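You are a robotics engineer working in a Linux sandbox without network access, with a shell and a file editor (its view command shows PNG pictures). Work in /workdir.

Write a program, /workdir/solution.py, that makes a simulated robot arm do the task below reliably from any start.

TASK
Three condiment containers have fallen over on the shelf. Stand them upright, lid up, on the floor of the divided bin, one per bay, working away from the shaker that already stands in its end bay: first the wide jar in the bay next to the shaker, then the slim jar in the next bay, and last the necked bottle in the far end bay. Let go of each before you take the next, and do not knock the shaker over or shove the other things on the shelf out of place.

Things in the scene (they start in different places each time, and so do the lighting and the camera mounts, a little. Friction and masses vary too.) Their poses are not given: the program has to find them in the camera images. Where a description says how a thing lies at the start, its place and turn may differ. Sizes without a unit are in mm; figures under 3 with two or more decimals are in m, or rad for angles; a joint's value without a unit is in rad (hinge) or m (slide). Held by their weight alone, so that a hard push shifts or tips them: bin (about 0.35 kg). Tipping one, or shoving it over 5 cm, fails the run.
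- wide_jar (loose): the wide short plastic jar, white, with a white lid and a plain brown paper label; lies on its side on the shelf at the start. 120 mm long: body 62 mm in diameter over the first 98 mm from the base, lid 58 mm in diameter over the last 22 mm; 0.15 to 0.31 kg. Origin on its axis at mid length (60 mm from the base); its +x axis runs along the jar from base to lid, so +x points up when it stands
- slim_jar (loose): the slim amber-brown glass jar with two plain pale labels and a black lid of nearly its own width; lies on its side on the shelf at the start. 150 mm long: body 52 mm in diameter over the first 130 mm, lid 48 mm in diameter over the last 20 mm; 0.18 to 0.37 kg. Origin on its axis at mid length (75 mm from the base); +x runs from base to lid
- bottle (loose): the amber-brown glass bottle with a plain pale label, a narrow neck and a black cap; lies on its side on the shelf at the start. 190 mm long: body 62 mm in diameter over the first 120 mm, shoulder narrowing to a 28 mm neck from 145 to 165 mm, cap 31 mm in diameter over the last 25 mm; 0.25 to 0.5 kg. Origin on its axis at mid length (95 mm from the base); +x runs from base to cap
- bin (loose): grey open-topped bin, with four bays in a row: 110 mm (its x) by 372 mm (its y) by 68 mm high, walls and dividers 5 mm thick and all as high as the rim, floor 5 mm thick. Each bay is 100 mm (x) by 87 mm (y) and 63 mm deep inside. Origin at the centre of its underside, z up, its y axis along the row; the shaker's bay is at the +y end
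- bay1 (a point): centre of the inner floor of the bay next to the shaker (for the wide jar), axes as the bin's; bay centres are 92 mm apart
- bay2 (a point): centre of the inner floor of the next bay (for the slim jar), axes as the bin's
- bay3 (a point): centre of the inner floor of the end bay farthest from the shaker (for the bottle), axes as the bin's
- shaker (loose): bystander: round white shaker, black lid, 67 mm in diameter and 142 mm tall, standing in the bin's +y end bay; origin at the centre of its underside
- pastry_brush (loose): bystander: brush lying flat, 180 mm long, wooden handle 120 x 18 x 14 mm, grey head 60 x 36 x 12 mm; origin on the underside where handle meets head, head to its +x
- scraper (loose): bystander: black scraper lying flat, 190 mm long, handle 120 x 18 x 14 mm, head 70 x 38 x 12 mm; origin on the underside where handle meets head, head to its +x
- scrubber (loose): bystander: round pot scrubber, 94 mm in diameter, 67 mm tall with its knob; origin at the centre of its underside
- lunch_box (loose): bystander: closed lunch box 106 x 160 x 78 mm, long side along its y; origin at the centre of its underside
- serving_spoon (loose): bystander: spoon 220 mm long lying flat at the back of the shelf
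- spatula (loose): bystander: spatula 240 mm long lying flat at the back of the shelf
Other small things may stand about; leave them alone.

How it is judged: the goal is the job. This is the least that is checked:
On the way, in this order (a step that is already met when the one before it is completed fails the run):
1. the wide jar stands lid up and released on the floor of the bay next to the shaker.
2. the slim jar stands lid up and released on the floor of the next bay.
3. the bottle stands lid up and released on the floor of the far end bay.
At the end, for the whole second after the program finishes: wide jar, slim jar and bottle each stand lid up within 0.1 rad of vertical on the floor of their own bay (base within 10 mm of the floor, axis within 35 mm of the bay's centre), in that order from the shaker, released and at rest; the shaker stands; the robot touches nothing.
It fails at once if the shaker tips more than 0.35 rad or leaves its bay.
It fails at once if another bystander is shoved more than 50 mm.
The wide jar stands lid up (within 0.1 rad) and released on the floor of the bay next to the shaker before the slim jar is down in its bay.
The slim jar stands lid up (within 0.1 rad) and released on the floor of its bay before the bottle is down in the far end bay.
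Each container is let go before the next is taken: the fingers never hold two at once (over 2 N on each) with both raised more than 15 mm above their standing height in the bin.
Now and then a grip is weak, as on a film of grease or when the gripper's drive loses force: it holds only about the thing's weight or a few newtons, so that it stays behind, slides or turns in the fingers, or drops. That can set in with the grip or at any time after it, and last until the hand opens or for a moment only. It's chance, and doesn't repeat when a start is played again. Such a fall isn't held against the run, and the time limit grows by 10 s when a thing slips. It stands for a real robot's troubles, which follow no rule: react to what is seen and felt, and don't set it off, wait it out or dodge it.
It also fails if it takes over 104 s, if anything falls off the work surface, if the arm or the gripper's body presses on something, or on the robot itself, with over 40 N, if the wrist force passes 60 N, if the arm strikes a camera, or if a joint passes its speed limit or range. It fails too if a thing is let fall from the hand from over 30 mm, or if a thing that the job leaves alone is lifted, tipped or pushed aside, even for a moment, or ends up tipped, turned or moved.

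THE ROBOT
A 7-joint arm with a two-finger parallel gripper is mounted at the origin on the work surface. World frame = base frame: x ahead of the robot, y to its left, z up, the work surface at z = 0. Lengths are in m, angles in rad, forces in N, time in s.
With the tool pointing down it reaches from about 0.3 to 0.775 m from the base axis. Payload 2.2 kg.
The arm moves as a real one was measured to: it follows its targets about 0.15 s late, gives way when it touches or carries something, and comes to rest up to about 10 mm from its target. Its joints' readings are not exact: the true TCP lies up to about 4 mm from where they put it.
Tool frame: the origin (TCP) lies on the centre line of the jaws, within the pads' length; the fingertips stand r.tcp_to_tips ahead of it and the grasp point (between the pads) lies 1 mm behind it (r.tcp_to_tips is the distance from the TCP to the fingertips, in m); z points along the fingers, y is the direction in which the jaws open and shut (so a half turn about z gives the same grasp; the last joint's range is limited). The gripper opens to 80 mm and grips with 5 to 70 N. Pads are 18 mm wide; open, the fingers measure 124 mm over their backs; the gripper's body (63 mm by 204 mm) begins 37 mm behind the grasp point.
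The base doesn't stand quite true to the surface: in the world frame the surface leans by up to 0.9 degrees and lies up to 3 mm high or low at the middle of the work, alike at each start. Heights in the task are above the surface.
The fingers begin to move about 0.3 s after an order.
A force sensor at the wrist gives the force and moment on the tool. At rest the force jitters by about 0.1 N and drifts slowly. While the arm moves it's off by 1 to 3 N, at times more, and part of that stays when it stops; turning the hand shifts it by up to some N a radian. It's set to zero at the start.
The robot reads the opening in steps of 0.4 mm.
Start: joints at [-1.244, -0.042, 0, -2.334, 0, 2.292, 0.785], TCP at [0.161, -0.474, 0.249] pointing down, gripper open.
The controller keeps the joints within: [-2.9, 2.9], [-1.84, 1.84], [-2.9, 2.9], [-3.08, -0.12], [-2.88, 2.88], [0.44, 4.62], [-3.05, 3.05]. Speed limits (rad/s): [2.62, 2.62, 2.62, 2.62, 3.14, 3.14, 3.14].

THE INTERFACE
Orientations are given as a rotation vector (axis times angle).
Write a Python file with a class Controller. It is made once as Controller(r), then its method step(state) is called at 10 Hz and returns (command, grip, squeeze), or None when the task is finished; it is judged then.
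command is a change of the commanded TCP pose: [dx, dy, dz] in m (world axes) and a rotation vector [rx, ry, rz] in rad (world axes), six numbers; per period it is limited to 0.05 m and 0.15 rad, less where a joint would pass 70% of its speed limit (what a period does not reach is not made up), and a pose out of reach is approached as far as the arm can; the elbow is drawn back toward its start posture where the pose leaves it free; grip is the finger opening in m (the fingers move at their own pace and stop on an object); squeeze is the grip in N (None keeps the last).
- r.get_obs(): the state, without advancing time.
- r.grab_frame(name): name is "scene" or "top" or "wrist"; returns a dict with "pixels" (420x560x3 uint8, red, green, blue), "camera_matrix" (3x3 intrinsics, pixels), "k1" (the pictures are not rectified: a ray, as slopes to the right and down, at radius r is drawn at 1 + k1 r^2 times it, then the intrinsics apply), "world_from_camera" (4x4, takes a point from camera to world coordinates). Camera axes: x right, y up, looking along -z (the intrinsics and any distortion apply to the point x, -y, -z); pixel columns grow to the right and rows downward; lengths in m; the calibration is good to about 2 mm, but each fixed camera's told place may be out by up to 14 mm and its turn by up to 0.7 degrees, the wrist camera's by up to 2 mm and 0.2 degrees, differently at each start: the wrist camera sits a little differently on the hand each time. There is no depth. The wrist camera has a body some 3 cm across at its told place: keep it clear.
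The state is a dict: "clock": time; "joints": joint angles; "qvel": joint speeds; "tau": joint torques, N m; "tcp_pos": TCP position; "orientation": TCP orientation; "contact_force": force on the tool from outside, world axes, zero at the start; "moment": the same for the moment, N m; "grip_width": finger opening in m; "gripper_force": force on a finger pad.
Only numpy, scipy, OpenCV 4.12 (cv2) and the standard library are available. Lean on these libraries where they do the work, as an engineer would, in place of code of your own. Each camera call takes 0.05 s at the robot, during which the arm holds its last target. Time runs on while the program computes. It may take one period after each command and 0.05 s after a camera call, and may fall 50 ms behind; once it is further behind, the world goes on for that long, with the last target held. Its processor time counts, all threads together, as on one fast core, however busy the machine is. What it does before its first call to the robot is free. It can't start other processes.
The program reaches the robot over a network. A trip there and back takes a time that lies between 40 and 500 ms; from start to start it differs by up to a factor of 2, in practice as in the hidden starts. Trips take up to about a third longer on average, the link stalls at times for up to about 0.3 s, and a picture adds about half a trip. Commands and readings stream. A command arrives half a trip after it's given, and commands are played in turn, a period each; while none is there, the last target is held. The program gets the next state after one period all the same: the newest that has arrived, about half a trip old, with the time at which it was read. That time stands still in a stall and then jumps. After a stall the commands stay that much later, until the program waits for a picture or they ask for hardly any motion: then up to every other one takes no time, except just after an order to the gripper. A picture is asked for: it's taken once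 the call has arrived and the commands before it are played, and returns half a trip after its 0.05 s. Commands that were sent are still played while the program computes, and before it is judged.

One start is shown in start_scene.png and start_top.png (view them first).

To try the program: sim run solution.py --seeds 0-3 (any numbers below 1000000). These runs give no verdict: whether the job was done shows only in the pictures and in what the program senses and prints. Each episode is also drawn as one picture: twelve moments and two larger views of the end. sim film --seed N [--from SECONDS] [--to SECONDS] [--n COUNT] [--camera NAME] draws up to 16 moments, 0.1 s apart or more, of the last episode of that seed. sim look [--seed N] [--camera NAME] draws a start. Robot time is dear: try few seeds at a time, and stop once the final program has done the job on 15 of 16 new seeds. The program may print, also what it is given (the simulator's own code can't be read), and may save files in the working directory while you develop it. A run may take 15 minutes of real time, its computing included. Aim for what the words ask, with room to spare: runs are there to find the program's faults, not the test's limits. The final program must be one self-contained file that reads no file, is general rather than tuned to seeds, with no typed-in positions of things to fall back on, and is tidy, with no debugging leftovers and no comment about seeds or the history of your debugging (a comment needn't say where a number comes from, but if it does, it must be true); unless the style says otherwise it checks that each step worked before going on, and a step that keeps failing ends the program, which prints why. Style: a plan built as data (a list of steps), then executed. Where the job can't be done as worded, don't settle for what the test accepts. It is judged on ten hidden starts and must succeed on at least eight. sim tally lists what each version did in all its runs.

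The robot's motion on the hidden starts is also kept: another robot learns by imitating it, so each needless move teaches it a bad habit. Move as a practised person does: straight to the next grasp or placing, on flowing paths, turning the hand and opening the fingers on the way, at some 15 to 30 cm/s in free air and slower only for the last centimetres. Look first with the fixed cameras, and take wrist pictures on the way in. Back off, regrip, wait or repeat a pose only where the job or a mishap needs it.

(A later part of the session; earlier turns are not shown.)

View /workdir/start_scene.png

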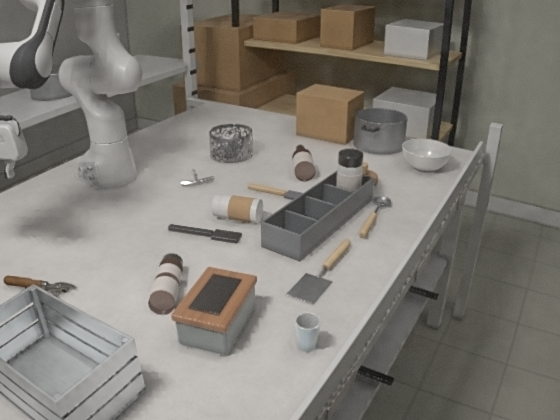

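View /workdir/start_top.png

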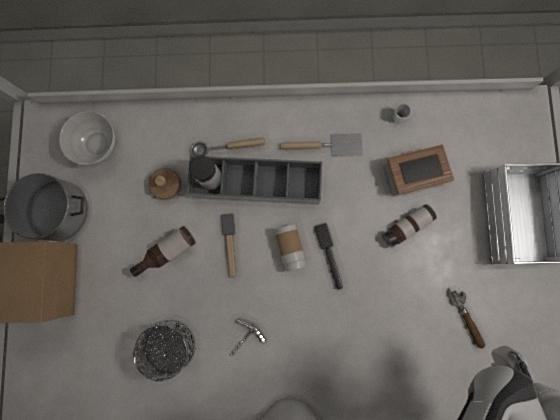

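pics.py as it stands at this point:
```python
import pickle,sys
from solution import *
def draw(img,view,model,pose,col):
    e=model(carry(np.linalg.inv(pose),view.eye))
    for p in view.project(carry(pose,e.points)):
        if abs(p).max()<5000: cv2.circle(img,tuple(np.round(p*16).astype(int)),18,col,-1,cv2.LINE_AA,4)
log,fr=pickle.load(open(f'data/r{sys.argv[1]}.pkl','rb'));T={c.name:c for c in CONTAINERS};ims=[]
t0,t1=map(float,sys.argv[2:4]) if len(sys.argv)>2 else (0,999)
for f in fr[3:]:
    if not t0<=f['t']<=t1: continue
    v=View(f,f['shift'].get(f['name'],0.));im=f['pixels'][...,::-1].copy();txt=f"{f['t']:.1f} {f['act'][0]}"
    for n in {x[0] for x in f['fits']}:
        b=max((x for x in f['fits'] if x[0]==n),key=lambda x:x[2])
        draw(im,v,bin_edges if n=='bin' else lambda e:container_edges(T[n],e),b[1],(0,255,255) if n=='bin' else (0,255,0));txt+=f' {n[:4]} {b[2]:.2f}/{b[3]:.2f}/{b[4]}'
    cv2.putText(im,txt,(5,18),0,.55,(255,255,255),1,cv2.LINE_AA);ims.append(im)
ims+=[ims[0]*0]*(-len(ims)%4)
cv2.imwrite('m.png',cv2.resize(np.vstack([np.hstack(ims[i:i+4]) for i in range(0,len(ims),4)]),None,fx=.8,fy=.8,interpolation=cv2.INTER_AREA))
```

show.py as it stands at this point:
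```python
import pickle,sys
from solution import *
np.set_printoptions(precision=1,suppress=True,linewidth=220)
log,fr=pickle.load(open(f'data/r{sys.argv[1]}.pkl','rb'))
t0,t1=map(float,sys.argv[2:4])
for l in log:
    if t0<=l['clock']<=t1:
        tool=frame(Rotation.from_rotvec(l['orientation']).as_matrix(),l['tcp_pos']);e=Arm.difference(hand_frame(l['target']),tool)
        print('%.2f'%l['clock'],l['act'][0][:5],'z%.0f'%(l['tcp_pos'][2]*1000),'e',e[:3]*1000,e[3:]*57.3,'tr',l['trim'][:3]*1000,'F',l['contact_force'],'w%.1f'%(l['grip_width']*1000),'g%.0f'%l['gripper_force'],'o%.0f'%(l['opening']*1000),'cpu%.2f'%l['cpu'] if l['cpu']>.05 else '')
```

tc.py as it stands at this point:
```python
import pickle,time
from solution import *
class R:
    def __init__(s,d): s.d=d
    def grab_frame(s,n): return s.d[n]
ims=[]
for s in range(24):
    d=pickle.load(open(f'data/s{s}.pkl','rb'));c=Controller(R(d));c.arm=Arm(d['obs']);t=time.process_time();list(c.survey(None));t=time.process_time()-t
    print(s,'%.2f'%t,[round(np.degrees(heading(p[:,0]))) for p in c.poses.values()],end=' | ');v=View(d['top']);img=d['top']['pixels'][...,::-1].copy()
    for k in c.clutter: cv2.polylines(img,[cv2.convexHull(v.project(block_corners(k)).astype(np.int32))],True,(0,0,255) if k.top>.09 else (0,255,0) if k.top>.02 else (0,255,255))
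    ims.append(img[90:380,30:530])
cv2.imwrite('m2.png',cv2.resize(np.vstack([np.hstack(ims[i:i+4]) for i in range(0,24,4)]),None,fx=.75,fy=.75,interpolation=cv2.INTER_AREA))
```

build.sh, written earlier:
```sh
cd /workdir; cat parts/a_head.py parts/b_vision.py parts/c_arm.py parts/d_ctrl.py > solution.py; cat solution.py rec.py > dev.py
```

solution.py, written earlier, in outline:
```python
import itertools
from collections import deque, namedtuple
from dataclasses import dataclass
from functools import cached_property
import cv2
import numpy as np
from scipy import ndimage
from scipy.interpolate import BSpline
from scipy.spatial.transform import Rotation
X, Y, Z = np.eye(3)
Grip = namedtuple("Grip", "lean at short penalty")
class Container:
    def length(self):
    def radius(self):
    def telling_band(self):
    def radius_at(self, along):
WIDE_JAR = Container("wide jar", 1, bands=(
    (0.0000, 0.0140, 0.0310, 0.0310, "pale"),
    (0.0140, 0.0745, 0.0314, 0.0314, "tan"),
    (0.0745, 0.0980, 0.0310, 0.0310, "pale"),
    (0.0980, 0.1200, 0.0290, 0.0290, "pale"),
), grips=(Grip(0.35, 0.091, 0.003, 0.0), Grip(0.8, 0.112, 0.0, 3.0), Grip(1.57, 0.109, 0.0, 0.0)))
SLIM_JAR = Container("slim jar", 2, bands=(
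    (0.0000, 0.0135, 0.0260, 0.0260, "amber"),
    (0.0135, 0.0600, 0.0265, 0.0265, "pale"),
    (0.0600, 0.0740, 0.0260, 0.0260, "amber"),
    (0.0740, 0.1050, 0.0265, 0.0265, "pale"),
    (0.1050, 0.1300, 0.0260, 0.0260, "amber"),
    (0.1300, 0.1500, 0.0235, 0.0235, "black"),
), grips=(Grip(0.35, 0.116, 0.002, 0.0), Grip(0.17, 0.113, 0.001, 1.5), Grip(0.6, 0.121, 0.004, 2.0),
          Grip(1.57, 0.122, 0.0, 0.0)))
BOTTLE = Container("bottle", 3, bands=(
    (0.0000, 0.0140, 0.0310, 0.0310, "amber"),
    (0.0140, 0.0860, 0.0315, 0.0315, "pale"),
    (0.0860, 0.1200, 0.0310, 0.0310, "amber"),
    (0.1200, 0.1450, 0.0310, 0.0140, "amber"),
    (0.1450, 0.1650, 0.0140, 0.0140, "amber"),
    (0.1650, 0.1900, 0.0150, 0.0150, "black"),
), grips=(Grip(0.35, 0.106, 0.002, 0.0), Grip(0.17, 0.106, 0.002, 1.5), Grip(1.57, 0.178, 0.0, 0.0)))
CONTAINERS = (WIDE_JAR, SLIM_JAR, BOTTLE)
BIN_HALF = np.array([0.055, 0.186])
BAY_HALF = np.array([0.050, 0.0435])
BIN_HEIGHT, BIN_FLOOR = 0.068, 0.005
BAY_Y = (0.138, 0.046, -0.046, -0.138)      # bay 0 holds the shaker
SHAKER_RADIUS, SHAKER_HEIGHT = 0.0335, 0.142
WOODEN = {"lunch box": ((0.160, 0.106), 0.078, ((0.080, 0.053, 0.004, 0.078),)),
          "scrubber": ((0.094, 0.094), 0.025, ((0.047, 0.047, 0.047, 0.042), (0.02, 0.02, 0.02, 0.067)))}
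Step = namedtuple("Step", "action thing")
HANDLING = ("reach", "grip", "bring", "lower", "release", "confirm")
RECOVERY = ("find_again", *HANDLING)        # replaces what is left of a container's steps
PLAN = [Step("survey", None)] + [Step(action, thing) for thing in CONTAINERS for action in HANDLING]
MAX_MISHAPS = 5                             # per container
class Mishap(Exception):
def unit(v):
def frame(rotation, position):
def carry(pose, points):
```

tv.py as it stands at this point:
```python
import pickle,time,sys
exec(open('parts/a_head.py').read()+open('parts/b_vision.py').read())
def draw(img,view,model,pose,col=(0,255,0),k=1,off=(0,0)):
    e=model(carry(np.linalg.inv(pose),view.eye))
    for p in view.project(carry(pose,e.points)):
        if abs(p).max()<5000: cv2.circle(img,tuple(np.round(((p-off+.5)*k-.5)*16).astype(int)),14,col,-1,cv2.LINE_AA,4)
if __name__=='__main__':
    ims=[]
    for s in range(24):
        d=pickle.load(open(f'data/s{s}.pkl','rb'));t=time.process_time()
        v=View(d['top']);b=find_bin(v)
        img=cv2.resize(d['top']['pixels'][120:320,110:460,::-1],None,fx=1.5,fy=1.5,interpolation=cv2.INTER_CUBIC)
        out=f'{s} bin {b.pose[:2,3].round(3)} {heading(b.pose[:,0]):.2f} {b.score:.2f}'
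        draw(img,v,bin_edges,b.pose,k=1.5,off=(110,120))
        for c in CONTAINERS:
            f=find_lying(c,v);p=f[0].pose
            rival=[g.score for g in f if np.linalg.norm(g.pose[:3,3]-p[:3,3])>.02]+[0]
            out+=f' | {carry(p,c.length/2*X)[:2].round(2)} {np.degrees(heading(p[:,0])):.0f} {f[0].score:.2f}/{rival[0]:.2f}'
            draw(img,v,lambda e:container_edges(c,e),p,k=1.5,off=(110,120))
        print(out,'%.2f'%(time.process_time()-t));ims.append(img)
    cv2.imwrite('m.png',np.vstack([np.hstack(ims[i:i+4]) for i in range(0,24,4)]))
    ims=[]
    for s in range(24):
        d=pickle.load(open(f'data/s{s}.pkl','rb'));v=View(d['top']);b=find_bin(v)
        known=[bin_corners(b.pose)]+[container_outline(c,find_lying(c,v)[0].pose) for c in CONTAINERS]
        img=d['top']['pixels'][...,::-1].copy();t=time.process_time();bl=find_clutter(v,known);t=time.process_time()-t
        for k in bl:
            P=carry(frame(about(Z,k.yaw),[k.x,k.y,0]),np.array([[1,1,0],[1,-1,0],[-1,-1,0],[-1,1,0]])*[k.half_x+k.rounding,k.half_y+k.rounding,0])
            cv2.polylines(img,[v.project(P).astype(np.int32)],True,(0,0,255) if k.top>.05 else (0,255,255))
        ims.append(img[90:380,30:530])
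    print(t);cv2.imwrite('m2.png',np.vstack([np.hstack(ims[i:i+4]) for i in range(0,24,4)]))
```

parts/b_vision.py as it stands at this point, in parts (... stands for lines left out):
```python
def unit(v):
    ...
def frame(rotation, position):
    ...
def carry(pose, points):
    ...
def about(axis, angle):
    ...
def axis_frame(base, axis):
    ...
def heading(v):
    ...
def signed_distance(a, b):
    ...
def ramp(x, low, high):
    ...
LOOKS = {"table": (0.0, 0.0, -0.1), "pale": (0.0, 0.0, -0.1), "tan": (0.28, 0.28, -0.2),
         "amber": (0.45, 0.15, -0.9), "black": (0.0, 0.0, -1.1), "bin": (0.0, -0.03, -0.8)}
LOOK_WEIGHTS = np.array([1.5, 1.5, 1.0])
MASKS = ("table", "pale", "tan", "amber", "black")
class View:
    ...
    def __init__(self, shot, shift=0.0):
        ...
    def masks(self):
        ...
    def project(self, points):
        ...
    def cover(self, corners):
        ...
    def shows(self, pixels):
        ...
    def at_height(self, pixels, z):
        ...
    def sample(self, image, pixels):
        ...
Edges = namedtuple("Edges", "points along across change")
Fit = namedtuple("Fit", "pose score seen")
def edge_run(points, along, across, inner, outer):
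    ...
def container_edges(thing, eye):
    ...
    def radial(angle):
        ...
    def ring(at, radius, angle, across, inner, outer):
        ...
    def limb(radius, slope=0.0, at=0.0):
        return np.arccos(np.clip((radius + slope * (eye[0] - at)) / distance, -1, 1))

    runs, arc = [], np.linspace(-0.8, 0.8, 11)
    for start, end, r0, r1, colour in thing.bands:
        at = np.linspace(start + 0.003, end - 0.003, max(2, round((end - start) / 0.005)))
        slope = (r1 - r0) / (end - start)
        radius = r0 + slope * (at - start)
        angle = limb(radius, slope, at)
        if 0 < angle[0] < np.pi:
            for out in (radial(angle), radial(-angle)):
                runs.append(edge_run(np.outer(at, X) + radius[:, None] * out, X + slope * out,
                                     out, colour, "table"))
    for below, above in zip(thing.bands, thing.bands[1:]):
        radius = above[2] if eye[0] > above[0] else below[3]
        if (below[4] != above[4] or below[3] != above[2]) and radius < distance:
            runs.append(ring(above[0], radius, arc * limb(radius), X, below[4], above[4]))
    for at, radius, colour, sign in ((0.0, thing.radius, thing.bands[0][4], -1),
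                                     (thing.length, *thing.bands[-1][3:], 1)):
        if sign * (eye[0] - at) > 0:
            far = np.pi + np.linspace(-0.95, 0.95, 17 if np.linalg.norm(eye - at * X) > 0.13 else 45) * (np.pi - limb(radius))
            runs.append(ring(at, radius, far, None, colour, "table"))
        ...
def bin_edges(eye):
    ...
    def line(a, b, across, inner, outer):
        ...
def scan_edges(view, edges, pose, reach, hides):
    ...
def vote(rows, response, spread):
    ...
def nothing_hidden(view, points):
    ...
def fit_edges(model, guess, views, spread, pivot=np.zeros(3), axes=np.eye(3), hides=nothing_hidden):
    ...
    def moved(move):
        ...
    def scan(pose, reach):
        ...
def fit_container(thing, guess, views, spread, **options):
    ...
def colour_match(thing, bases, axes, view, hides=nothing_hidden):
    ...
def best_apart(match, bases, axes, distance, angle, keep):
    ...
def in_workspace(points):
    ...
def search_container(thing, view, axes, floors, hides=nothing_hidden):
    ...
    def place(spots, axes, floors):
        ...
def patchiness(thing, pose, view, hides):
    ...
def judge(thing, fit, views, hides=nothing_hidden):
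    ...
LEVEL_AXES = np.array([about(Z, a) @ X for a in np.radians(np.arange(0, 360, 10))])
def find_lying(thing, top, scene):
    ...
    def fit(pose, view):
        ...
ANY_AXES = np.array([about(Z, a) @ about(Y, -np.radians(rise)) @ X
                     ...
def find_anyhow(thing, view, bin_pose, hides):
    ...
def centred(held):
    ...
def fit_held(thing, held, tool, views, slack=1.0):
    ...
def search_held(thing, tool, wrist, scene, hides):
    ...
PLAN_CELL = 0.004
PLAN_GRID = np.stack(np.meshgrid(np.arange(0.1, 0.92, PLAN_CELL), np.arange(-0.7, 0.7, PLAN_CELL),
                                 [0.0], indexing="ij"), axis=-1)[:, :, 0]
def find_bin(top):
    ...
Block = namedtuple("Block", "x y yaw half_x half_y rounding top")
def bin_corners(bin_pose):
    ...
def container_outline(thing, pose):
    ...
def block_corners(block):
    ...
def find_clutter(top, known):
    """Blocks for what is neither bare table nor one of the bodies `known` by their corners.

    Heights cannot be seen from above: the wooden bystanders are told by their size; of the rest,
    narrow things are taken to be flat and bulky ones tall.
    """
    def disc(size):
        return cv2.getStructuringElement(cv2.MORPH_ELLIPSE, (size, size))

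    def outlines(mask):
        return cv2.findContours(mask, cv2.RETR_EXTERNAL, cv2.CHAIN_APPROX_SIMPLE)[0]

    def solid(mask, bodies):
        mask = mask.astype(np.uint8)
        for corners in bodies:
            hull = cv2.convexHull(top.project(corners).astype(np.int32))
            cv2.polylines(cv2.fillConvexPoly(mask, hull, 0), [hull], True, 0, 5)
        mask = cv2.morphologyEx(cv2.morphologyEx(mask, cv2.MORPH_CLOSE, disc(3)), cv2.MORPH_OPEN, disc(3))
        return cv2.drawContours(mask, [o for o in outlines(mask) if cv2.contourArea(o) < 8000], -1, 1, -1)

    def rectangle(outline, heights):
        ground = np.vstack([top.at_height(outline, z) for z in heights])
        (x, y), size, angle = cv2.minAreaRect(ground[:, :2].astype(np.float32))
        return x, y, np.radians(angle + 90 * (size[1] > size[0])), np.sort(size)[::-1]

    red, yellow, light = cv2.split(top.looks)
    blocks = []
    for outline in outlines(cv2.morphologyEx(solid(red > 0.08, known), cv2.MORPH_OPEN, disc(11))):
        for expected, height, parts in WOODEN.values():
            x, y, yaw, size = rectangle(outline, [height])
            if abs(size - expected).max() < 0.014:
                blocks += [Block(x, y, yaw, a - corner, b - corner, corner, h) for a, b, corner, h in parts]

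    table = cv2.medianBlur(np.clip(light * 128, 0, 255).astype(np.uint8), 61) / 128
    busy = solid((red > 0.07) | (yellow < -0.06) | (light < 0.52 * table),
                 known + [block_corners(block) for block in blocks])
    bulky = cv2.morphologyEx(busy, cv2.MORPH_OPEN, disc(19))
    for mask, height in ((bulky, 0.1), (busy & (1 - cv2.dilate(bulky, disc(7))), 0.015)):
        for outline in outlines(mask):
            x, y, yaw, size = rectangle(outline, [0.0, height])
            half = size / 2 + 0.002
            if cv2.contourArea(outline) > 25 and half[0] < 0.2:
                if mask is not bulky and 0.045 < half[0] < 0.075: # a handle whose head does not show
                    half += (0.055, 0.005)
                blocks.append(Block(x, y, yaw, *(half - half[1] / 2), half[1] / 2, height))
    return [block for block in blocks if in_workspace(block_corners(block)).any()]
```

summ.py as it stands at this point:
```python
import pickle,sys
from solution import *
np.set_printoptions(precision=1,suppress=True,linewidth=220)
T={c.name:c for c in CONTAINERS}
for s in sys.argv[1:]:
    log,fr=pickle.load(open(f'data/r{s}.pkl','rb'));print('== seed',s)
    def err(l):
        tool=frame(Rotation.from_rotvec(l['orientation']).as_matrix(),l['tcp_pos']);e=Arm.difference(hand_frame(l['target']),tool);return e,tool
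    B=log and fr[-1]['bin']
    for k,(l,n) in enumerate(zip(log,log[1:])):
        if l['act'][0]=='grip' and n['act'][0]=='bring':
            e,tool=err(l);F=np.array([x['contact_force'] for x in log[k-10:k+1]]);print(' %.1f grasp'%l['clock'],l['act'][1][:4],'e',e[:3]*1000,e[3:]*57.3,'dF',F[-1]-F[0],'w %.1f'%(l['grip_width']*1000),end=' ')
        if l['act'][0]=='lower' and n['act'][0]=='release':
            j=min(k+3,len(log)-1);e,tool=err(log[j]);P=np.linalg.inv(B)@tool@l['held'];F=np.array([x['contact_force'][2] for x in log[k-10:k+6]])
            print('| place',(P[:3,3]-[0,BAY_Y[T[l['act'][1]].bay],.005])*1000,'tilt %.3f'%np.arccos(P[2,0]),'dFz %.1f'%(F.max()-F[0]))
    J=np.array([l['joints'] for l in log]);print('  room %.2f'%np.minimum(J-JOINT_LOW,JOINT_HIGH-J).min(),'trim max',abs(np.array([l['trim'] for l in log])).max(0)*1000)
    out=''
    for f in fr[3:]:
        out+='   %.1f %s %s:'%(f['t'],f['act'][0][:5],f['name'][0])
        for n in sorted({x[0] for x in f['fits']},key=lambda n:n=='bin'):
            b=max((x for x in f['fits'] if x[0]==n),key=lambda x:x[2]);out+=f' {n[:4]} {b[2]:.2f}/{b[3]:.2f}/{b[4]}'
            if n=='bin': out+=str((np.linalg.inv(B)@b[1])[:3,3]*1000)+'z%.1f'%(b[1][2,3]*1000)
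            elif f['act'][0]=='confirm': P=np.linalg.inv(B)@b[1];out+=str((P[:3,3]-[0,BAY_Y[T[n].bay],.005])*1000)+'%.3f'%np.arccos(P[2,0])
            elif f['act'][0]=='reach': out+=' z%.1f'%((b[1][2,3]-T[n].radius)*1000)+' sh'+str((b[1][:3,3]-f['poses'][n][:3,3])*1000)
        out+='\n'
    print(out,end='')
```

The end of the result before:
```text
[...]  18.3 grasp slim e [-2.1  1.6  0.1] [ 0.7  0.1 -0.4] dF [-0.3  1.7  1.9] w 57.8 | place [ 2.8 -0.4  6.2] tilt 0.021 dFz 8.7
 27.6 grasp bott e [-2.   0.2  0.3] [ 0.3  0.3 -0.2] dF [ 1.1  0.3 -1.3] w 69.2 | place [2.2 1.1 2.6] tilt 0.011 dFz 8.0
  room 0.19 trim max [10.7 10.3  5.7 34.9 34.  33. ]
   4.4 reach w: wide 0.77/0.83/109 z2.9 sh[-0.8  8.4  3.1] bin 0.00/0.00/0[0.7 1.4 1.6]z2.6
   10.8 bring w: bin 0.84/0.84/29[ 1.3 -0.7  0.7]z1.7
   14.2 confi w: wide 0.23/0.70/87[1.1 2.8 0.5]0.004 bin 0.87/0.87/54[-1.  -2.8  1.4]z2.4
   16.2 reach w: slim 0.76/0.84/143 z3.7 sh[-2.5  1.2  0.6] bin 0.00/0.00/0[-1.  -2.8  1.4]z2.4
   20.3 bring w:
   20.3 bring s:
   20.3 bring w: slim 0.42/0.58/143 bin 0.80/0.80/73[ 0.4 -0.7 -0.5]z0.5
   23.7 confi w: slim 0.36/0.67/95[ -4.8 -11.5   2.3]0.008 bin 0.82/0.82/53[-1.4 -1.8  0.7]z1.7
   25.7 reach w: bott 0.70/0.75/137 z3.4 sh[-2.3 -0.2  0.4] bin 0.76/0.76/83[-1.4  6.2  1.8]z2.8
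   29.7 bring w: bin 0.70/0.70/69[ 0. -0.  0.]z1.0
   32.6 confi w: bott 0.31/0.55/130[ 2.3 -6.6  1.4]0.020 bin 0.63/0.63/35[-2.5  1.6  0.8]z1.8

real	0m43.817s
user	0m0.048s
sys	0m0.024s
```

```bash
cd /workdir; python3 pics.py 3; python3 show.py 3 18 23
```

View /workdir/m.png

View /workdir/pics/film_33_12.png

```text
18.03 grip z29 e [-1.3  1.2  0.9] [ 0.4  0.  -0.3] tr [ 6.6 -2.3 -3.3] F [-0.8 -0.9  0.1] w80.1 g0 o0 
18.13 grip z29 e [-1.5  1.4  0.8] [ 0.5  0.  -0.3] tr [ 6.6 -2.3 -3.3] F [-0.6 -1.1 -0.1] w76.7 g0 o0 
18.23 grip z30 e [-1.8  1.5  0.4] [ 0.6  0.1 -0.4] tr [ 6.6 -2.3 -3.3] F [-0.4 -0.7 -0. ] w67.7 g0 o0 
18.33 grip z30 e [-2.1  1.6  0.1] [ 0.7  0.1 -0.4] tr [ 6.6 -2.3 -3.3] F [-0.6 -0.2  0.3] w57.8 g0 o0 
18.43 bring z30 e [-2.3  1.8  7. ] [ 0.8  0.2 -0.3] tr [ 5.7 -1.7 -3.3] F [-1.1 -0.2  1.3] w50.3 g70 o0 
18.52 bring z30 e [-2.1  2.3 18.8] [ 1.2  0.3 -0.3] tr [ 5.  -1.2 -3.3] F [-0.5 -0.3  0.7] w50.3 g70 o0 
18.64 bring z30 e [-0.9  4.  37.7] [ 2.5  0.5 -0.8] tr [ 4.4 -0.9 -3.3] F [-1.  -0.6  0.5] w50.3 g70 o0 
18.73 bring z30 e [ 1.9  7.7 58.8] [ 5.5  0.7 -2.2] tr [ 3.9 -0.8 -3.4] F [-0.1 -0.  -2.2] w50.3 g70 o0 
18.83 bring z32 e [ 5.9 13.9 76. ] [ 9.7  0.9 -4.5] tr [ 3.3 -0.4 -3.7] F [-1.1 -1.  -3.9] w50.3 g70 o0 
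18.93 bring z39 e [ 6.7 21.2 82.2] [14.6  1.4 -7.2] tr [ 1.   0.5 -3.7] F [-1.  -1.  -3.8] w50.3 g70 o0 
19.02 bring z53 e [ 6.8 28.  79.7] [19.9  1.3 -9.7] tr [-0.5  0.9 -3.6] F [-0.6 -0.7 -3.9] w50.3 g70 o0 
19.13 bring z76 e [ 7.6 32.  65.2] [ 23.4   0.3 -11.2] tr [-0.9  1.  -3.5] F [ 0.5 -0.6 -5.1] w50.3 g70 o0 
19.23 bring z99 e [12.5 33.9 49.9] [ 25.6  -1.4 -12.3] tr [-1.3  1.1 -3.5] F [-0.4 -2.4 -2.3] w50.3 g70 o0 
19.32 bring z114 e [19.5 35.6 41.8] [ 27.6  -3.4 -13.5] tr [-1.4  1.2 -3.5] F [ 0.4 -1.5 -2.8] w50.3 g70 o0 
19.44 bring z130 e [25.5 33.4 34.2] [ 26.3  -5.3 -13.3] tr [-1.4  1.3 -3.5] F [-2.4 -1.1 -1.7] w50.3 g70 o0 
19.53 bring z136 e [29.7 34.5 35.9] [ 26.6  -7.1 -13.8] tr [-1.4  1.3 -3.4] F [ 1.6 -0.9 -3.4] w50.3 g70 o0 
19.63 bring z143 e [33.6 35.3 38.3] [ 26.2  -8.9 -14. ] tr [-1.2  1.3 -3.3] F [ 0.3 -0.5 -2.5] w50.3 g70 o0 
19.73 bring z150 e [37.  36.5 40.3] [ 25.8 -10.6 -14.2] tr [-1.1  1.2 -3.2] F [-0.7 -1.3 -2. ] w50.3 g70 o0 
19.83 bring z158 e [39.6 37.6 42. ] [ 25.2 -12.2 -14.3] tr [-0.9  1.1 -3.1] F [ 1.1 -3.  -2.9] w50.3 g70 o0 
19.92 bring z164 e [43.  39.9 44. ] [ 25.5 -14.1 -15. ] tr [-0.7  0.9 -3. ] F [-3.4 -2.  -2.1] w50.3 g70 o0 
20.03 bring z173 e [43.3 37.6 40.6] [ 23.3 -14.9 -14.3] tr [-0.6  0.7 -2.9] F [-1.9 -0.4 -2.9] w50.3 g70 o0 
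20.12 bring z181 e [43.6 34.9 34.2] [ 21.2 -15.1 -13.7] tr [-0.5  0.5 -2.8] F [-1.2 -1.1 -4.7] w50.3 g70 o0 
20.23 bring z191 e [39.2 28.3 21.6] [ 17.2 -13.5 -11.7] tr [-0.5  0.3 -2.6] F [-1.4 -0.  -2.5] w50.3 g70 o0 
20.34 lower z200 e [37.7 21.7 12.1] [11.6 -9.6 -8.4] tr [-0.5  0.3 -2.6] F [-1.2  0.  -3.2] w50.3 g70 o0 cpu0.23
21.27 lower z203 e [29.8 11.6  7.6] [ 1.6 -1.6 -1.3] tr [ 1.7  0.2 -2.6] F [-0.5 -0.2 -3.5] w50.3 g70 o0 
21.38 lower z203 e [50.7 21.4  5.8] [ 1.3 -1.3 -1.3] tr [ 2.8  0.2 -2.6] F [-0.8 -0.4 -3.2] w50.3 g70 o0 
21.48 lower z204 e [70.7 30.   3.5] [ 1.1 -1.  -1.4] tr [ 3.6 -0.2 -2.6] F [-0.8 -0.  -3.6] w50.3 g70 o0 
21.57 lower z207 e [79.7 32.3 -0.9] [ 0.6 -0.3 -1.6] tr [ 4.3 -1.1 -2.6] F [-2.7 -0.2 -2.5] w50.3 g70 o0 
21.68 lower z210 e [72.8 26.5 -7.7] [-0.2  0.7 -1.7] tr [ 4.7 -2.  -2.6] F [-1.6 -0.7 -1. ] w50.3 g70 o0 
21.77 lower z209 e [ 56.6  17.4 -14.5] [-0.2  1.3 -1.8] tr [ 4.8 -2.3 -2.6] F [-0.5  1.3 -3.1] w50.3 g70 o0 
21.88 lower z206 e [ 33.4   5.5 -25.4] [-0.1  1.4 -1.8] tr [ 4.9 -2.5 -2.6] F [ 0.9  1.3 -3.3] w50.3 g70 o0 
21.98 lower z203 e [ 17.8  -0.6 -41.5] [ 0.   1.3 -1.6] tr [ 5.  -2.7 -2.6] F [ 0.1  1.  -3.2] w50.3 g70 o0 
22.06 lower z198 e [  9.1  -2.7 -53.6] [ 0.1  1.2 -1.3] tr [ 5.7 -3.5 -2.6] F [ 1.1  1.  -3.4] w50.3 g70 o0 
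22.17 lower z188 e [  5.1  -1.9 -55.1] [-0.3  0.8 -0.9] tr [ 7.2 -3.8 -2.6] F [-0.1 -0.6 -3.6] w50.3 g70 o0 
22.28 lower z172 e [  5.9  -0.1 -45.6] [-0.7  0.  -0.5] tr [ 8.2 -3.4 -2.6] F [-1.6  0.1 -1.3] w50.3 g70 o0 
22.37 lower z157 e [  7.2   0.3 -35. ] [-0.8 -0.4 -0.5] tr [ 9.  -3.3 -2.6] F [-2.1  1.5 -3.2] w50.3 g70 o0 
22.48 lower z136 e [  7.3   0.8 -18.4] [-1.  -0.6 -0.4] tr [ 9.8 -3.2 -2.6] F [-2.4 -0.1 -1.8] w50.3 g70 o0 
22.56 lower z127 e [  6.    1.6 -12.6] [-1.2 -0.6 -0.3] tr [10.7 -3.  -2.6] F [-0.8 -0.2 -4.4] w50.3 g70 o0 
22.66 relea z123 e [ 2.   2.1 -8.8] [-1.4 -0.1 -0.2] tr [10.7 -3.  -2.6] F [-0.2 -0.   0.2] w50.3 g70 o80 
22.76 relea z123 e [-0.6  2.3 -8.5] [-1.3  0.2 -0.3] tr [10.7 -3.  -2.6] F [-1.   0.6  3. ] w50.3 g70 o80 
22.86 relea z123 e [-1.7  2.1 -8.3] [-1.1  0.4 -0.4] tr [10.7 -3.  -2.6] F [-1.8 -0.   4.9] w50.3 g70 o80 
22.98 relea z123 e [-2.7  1.8 -8.2] [-1.   0.7 -0.4] tr [10.7 -3.  -2.6] F [-1.8  0.3  6.2] w50.3 g70 o80
```

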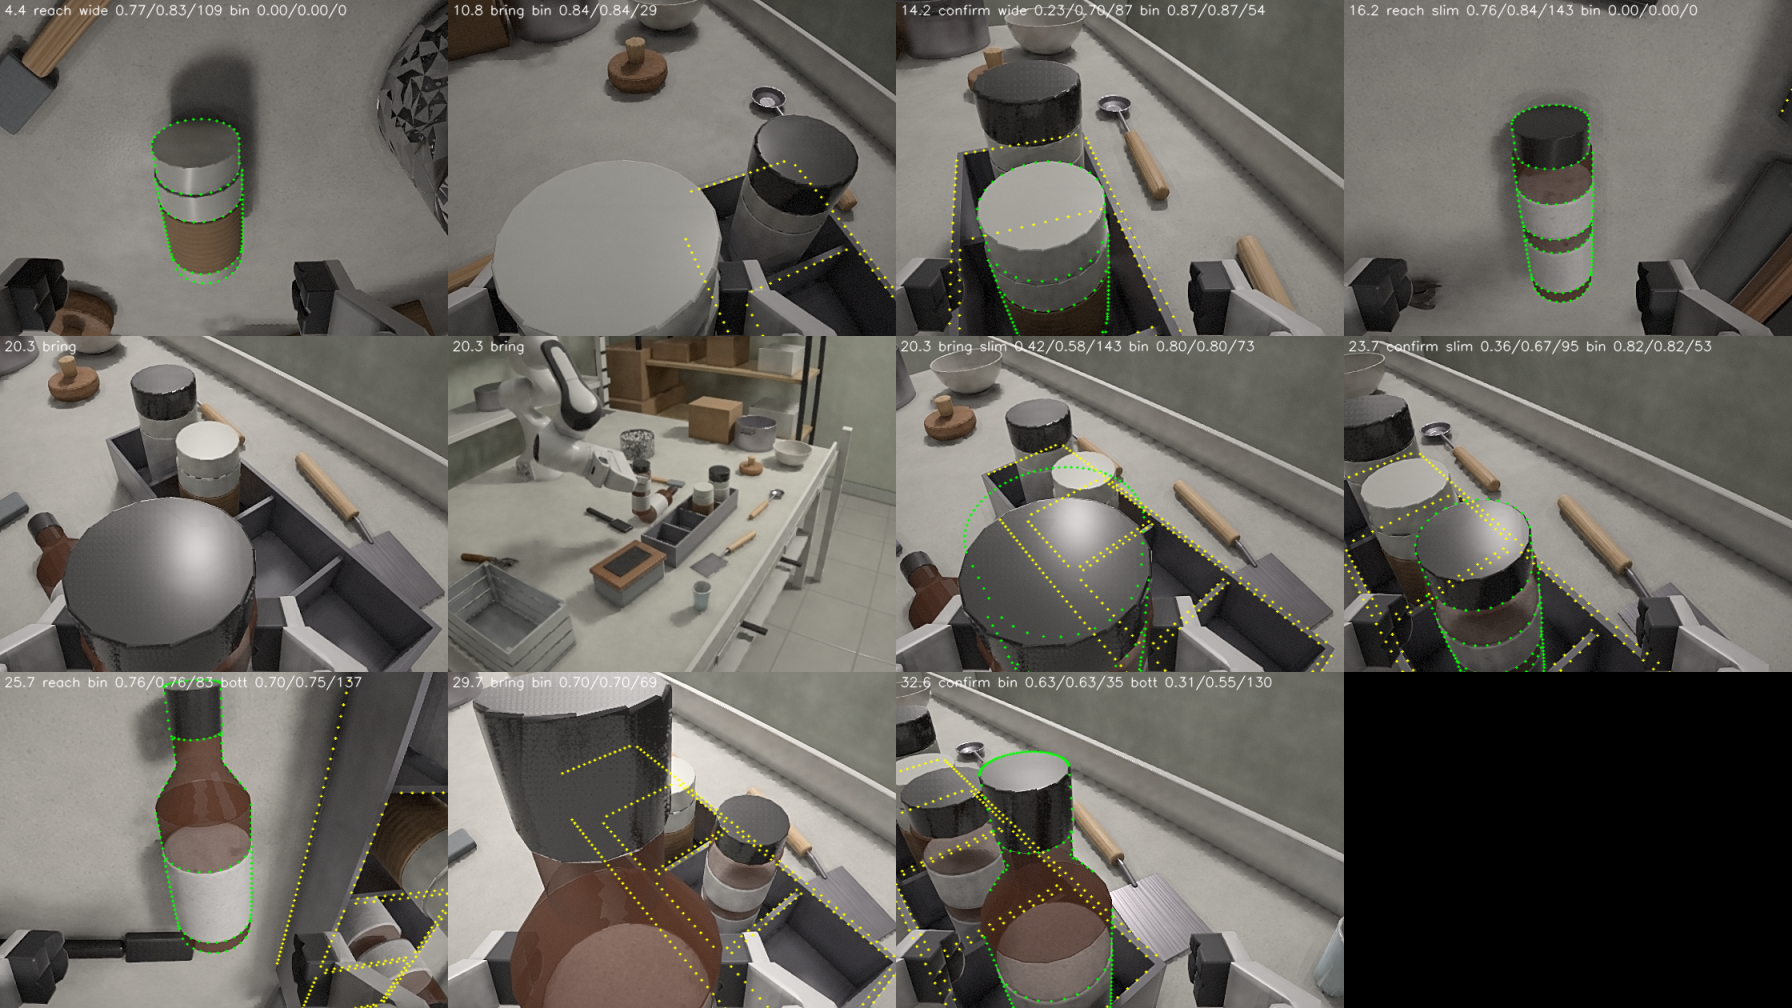

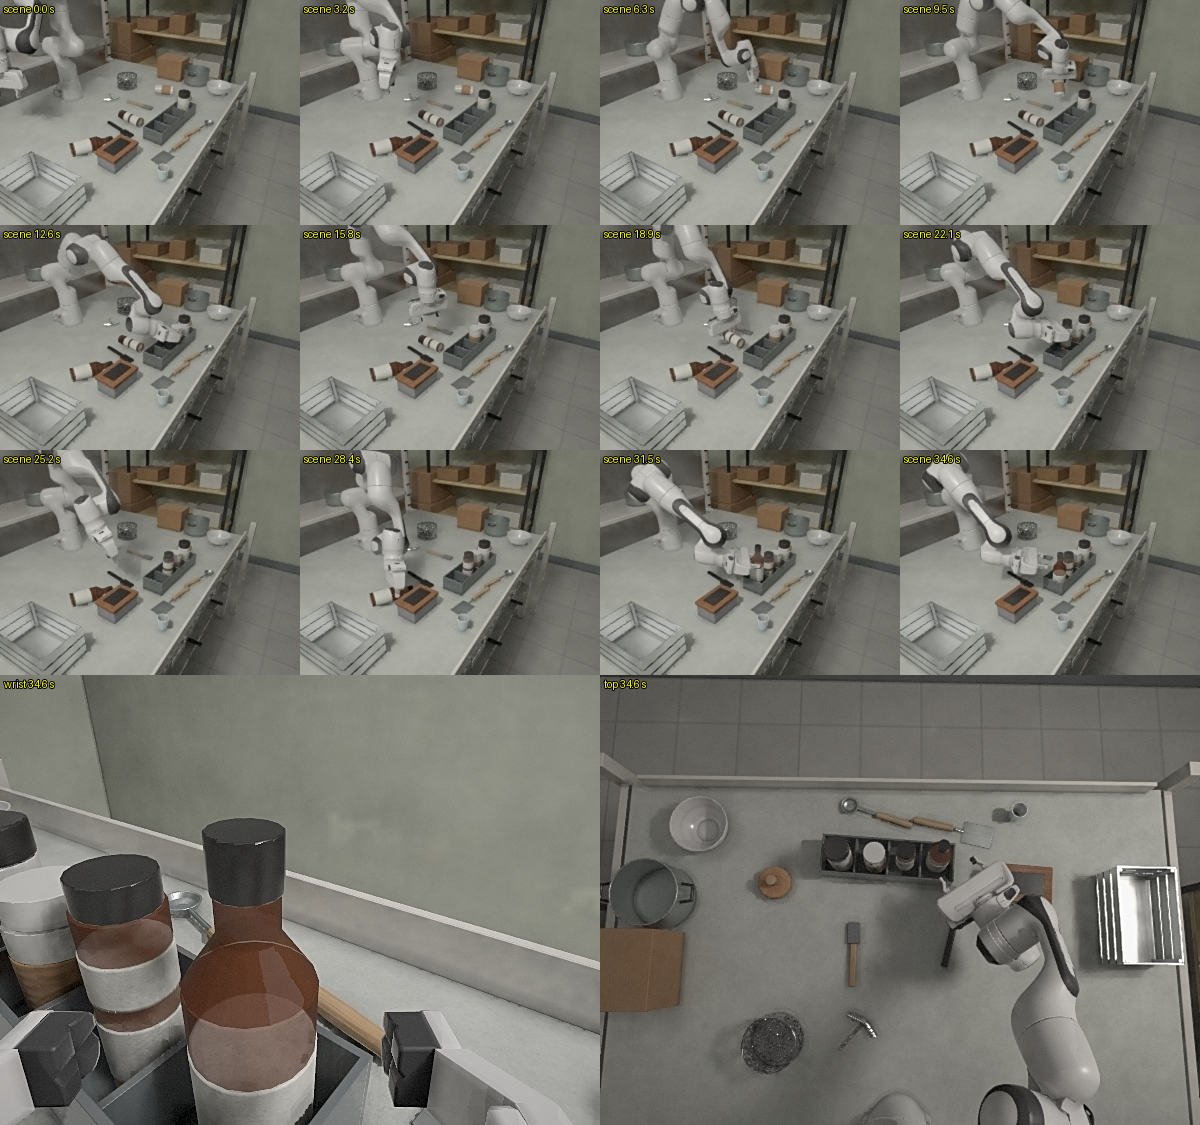

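```bash
cd /workdir; python3 - <<'E'
b=open('parts/b_vision.py').read()
b=b.replace('''            runs.append(ring(at, radius, far, None, colour, "table"))''','''            matt = colour != "black"        # a lid's top may glare
            runs.append(ring(at, radius, far, None, colour if matt else "table", "table"))''')
b=b.replace('''    busy = solid((red > 0.07) | (yellow < -0.06) | (light < 0.52 * table),''','''    speckled = cv2.medianBlur(np.clip(abs(light - cv2.medianBlur(light, 5)) / table * 2000, 0, 255)
                              .astype(np.uint8), 13) > 45
    busy = solid((red > 0.07) | (yellow < -0.06) | (light < 0.52 * table) | speckled,''')
open('parts/b_vision.py','w').write(b)
E
sh build.sh; OMP_NUM_THREADS=1 python3 tc.py >/dev/null; cat > th.py <<'E'
import pickle,sys
from solution import *
np.set_printoptions(precision=1,suppress=True,linewidth=220)
T={c.name:c for c in CONTAINERS}
for s in sys.argv[1:]:
    log,fr=pickle.load(open(f'data/r{s}.pkl','rb'))
    l=log[0];mount=np.linalg.inv(frame(Rotation.from_rotvec(l['orientation']).as_matrix(),l['tcp_pos']))@fr[2]['world_from_camera']
    for f in fr[3:]:
        if f['act'][0]=='bring' and f['name']=='wrist':
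            v=View(f);tool=v.pose@np.linalg.inv(mount);th=T[f['act'][1]];h=f['held']
            for side in (-1,1): v.cover(carry(tool,finger_corners(f['width']-.004,side)))
            o=''
            for sl in (1,3):
                ft=fit_held(th,h,tool,[v],sl);g=np.linalg.inv(tool)@ft.pose
                o+=' | %.2f/%d lid %s base %s dpitch %.3f'%(ft.score,ft.seen,(carry(g,th.length*X)-carry(h,th.length*X))*1000,(g-h)[:3,3]*1000,np.arctan2(-g[2,0],g[0,0])-np.arctan2(-h[2,0],h[0,0]))
            print(s,th.name[:4],'pads',np.linalg.inv(h)[:3,3]*1000,'lean %.2f'%np.arctan2(-h[2,0],h[0,0]),o)
E
python3 th.py 0 3 12 16 22
```

View /workdir/m2.png

```text
0 wide pads [92.5  0.  -6.9] lean 0.36  | 0.21/80 lid [ 0.8 -0.   1.2] base [ 1.5 -0.   3.1] dpitch 0.018 | 0.31/84 lid [8.  0.2 3.3] base [9.  0.3 5.9] dpitch 0.023
0 wide pads [92.  0. -5.] lean 0.37  | 0.30/78 lid [0.9 0.2 0.8] base [0.8 0.2 0.6] dpitch -0.002 | 0.39/85 lid [7.9 0.2 6.4] base [ 5.4  0.2 -0.8] dpitch -0.063
0 slim pads [116.5   0.   -5.5] lean 0.36  | 0.10/112 lid [ 0.1  0.1 -0.1] base [-1.   0.1 -2.9] dpitch -0.020 | 0.14/107 lid [-1.4  0.1 -5.7] base [ -3.5   0.1 -11.7] dpitch -0.042
0 slim pads [116.6   0.   -3.9] lean 0.36  | 0.09/111 lid [ 0.2  0.1 -0.1] base [-0.1  0.1 -1. ] dpitch -0.006 | 0.21/107 lid [-2.7  0.1 -6.4] base [ -6.8   0.1 -18.9] dpitch -0.088
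0 bott pads [106.8   0.   -6.5] lean 0.36  | 0.00/103 lid [-0. -0.  0.] base [-0. -0.  0.] dpitch 0.000 | 0.00/103 lid [-0. -0.  0.] base [-0. -0.  0.] dpitch 0.000
3 wide pads [89.3  0.  -1. ] lean 0.35  | 0.83/41 lid [-0.1  0.1 -0.8] base [0.3 0.1 0.2] dpitch 0.009 | 0.85/40 lid [-0.2  0.2 -1.2] base [0.6 0.1 0.8] dpitch 0.018
3 slim pads [114.4   0.   -0.9] lean 0.36  | 0.76/47 lid [-0.9  0.5 -1.1] base [-0.1  0.5  0.8] dpitch 0.014 | 0.79/46 lid [-0.9  0.5 -1.7] base [0.6 0.5 2.2] dpitch 0.028
3 slim pads [114.4   0.   -0.9] lean 0.36  | 0.80/47 lid [-0.8  0.6 -1.2] base [-0.6  0.5 -0.7] dpitch 0.004 | 0.79/47 lid [-0.8  0.6 -1.3] base [-0.5  0.5 -0.5] dpitch 0.006
3 bott pads [106.    0.   -0.3] lean 0.36  | 0.55/57 lid [-0.3  0.9 -0.2] base [-0.3  0.4 -0. ] dpitch 0.001 | 0.50/56 lid [0.1 1.5 0.4] base [-2.5  1.1 -7.1] dpitch -0.042
12 wide pads [86.6  0.  -1. ] lean 0.36  | 0.91/41 lid [-2.3 -0.1  0.1] base [-2.1 -0.1  0.5] dpitch 0.004 | 0.92/40 lid [-2.4 -0.1 -0.2] base [-1.9 -0.1  1.2] dpitch 0.012
12 slim pads [111.3   0.    0.6] lean 0.17  | 0.87/59 lid [ 0.1  0.6 -0.4] base [-0.1  0.5 -1.8] dpitch -0.009 | 0.87/59 lid [ 0.2  0.6 -0.5] base [-0.1  0.5 -2.5] dpitch -0.014
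12 bott pads [106.1   0.    0.7] lean 0.17  | 0.66/38 lid [1.  0.  0.2] base [ 0.9  0.3 -0. ] dpitch -0.001 | 0.66/38 lid [1.  0.  0.1] base [ 0.9  0.3 -0. ] dpitch -0.001
16 wide pads [90.7  0.  -0.4] lean 0.35  | 0.69/41 lid [ 0.8 -0.5 -1. ] base [ 1.3 -0.5  0.3] dpitch 0.012 | 0.72/41 lid [ 0.6 -0.5 -1.5] base [ 2.  -0.5  2. ] dpitch 0.032
16 slim pads [117.1   0.   -1.1] lean 0.36  | 0.80/47 lid [-0.2 -0.9 -1.3] base [-0.1 -0.7 -0.8] dpitch 0.003 | 0.82/46 lid [-0.2 -0.9 -1.4] base [-0.1 -0.7 -1. ] dpitch 0.003
16 bott pads [106.1   0.   -1. ] lean 0.36  | 0.68/58 lid [-0.2  0.2  0.4] base [-1.3 -0.1 -2.6] dpitch -0.017 | 0.68/58 lid [-0.2  0.2  0.5] base [-1.4 -0.1 -3. ] dpitch -0.019
22 wide pads [91.1  0.  -0.5] lean 0.36  | 0.77/39 lid [-0.6  0.3  0.4] base [-0.6  0.3  0.4] dpitch 0.000 | 0.77/39 lid [-0.6  0.2  0.5] base [-0.6  0.2  0.5] dpitch -0.000
22 slim pads [111.4   0.    0.9] lean 0.17  | 0.82/57 lid [-0.9 -0.5 -0.4] base [-1.1 -0.2 -1.4] dpitch -0.007 | 0.82/57 lid [-0.8 -0.4 -0.4] base [-1.1 -0.2 -2.1] dpitch -0.011
22 bott pads [104.8   0.   -1.5] lean 0.36  | 0.61/55 lid [-1.5  1.1 -0.4] base [-1.2  0.5  0.2] dpitch 0.004 | 0.61/55 lid [-1.4  1.2 -0.2] base [-2.4  0.2 -3.1] dpitch -0.016
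```

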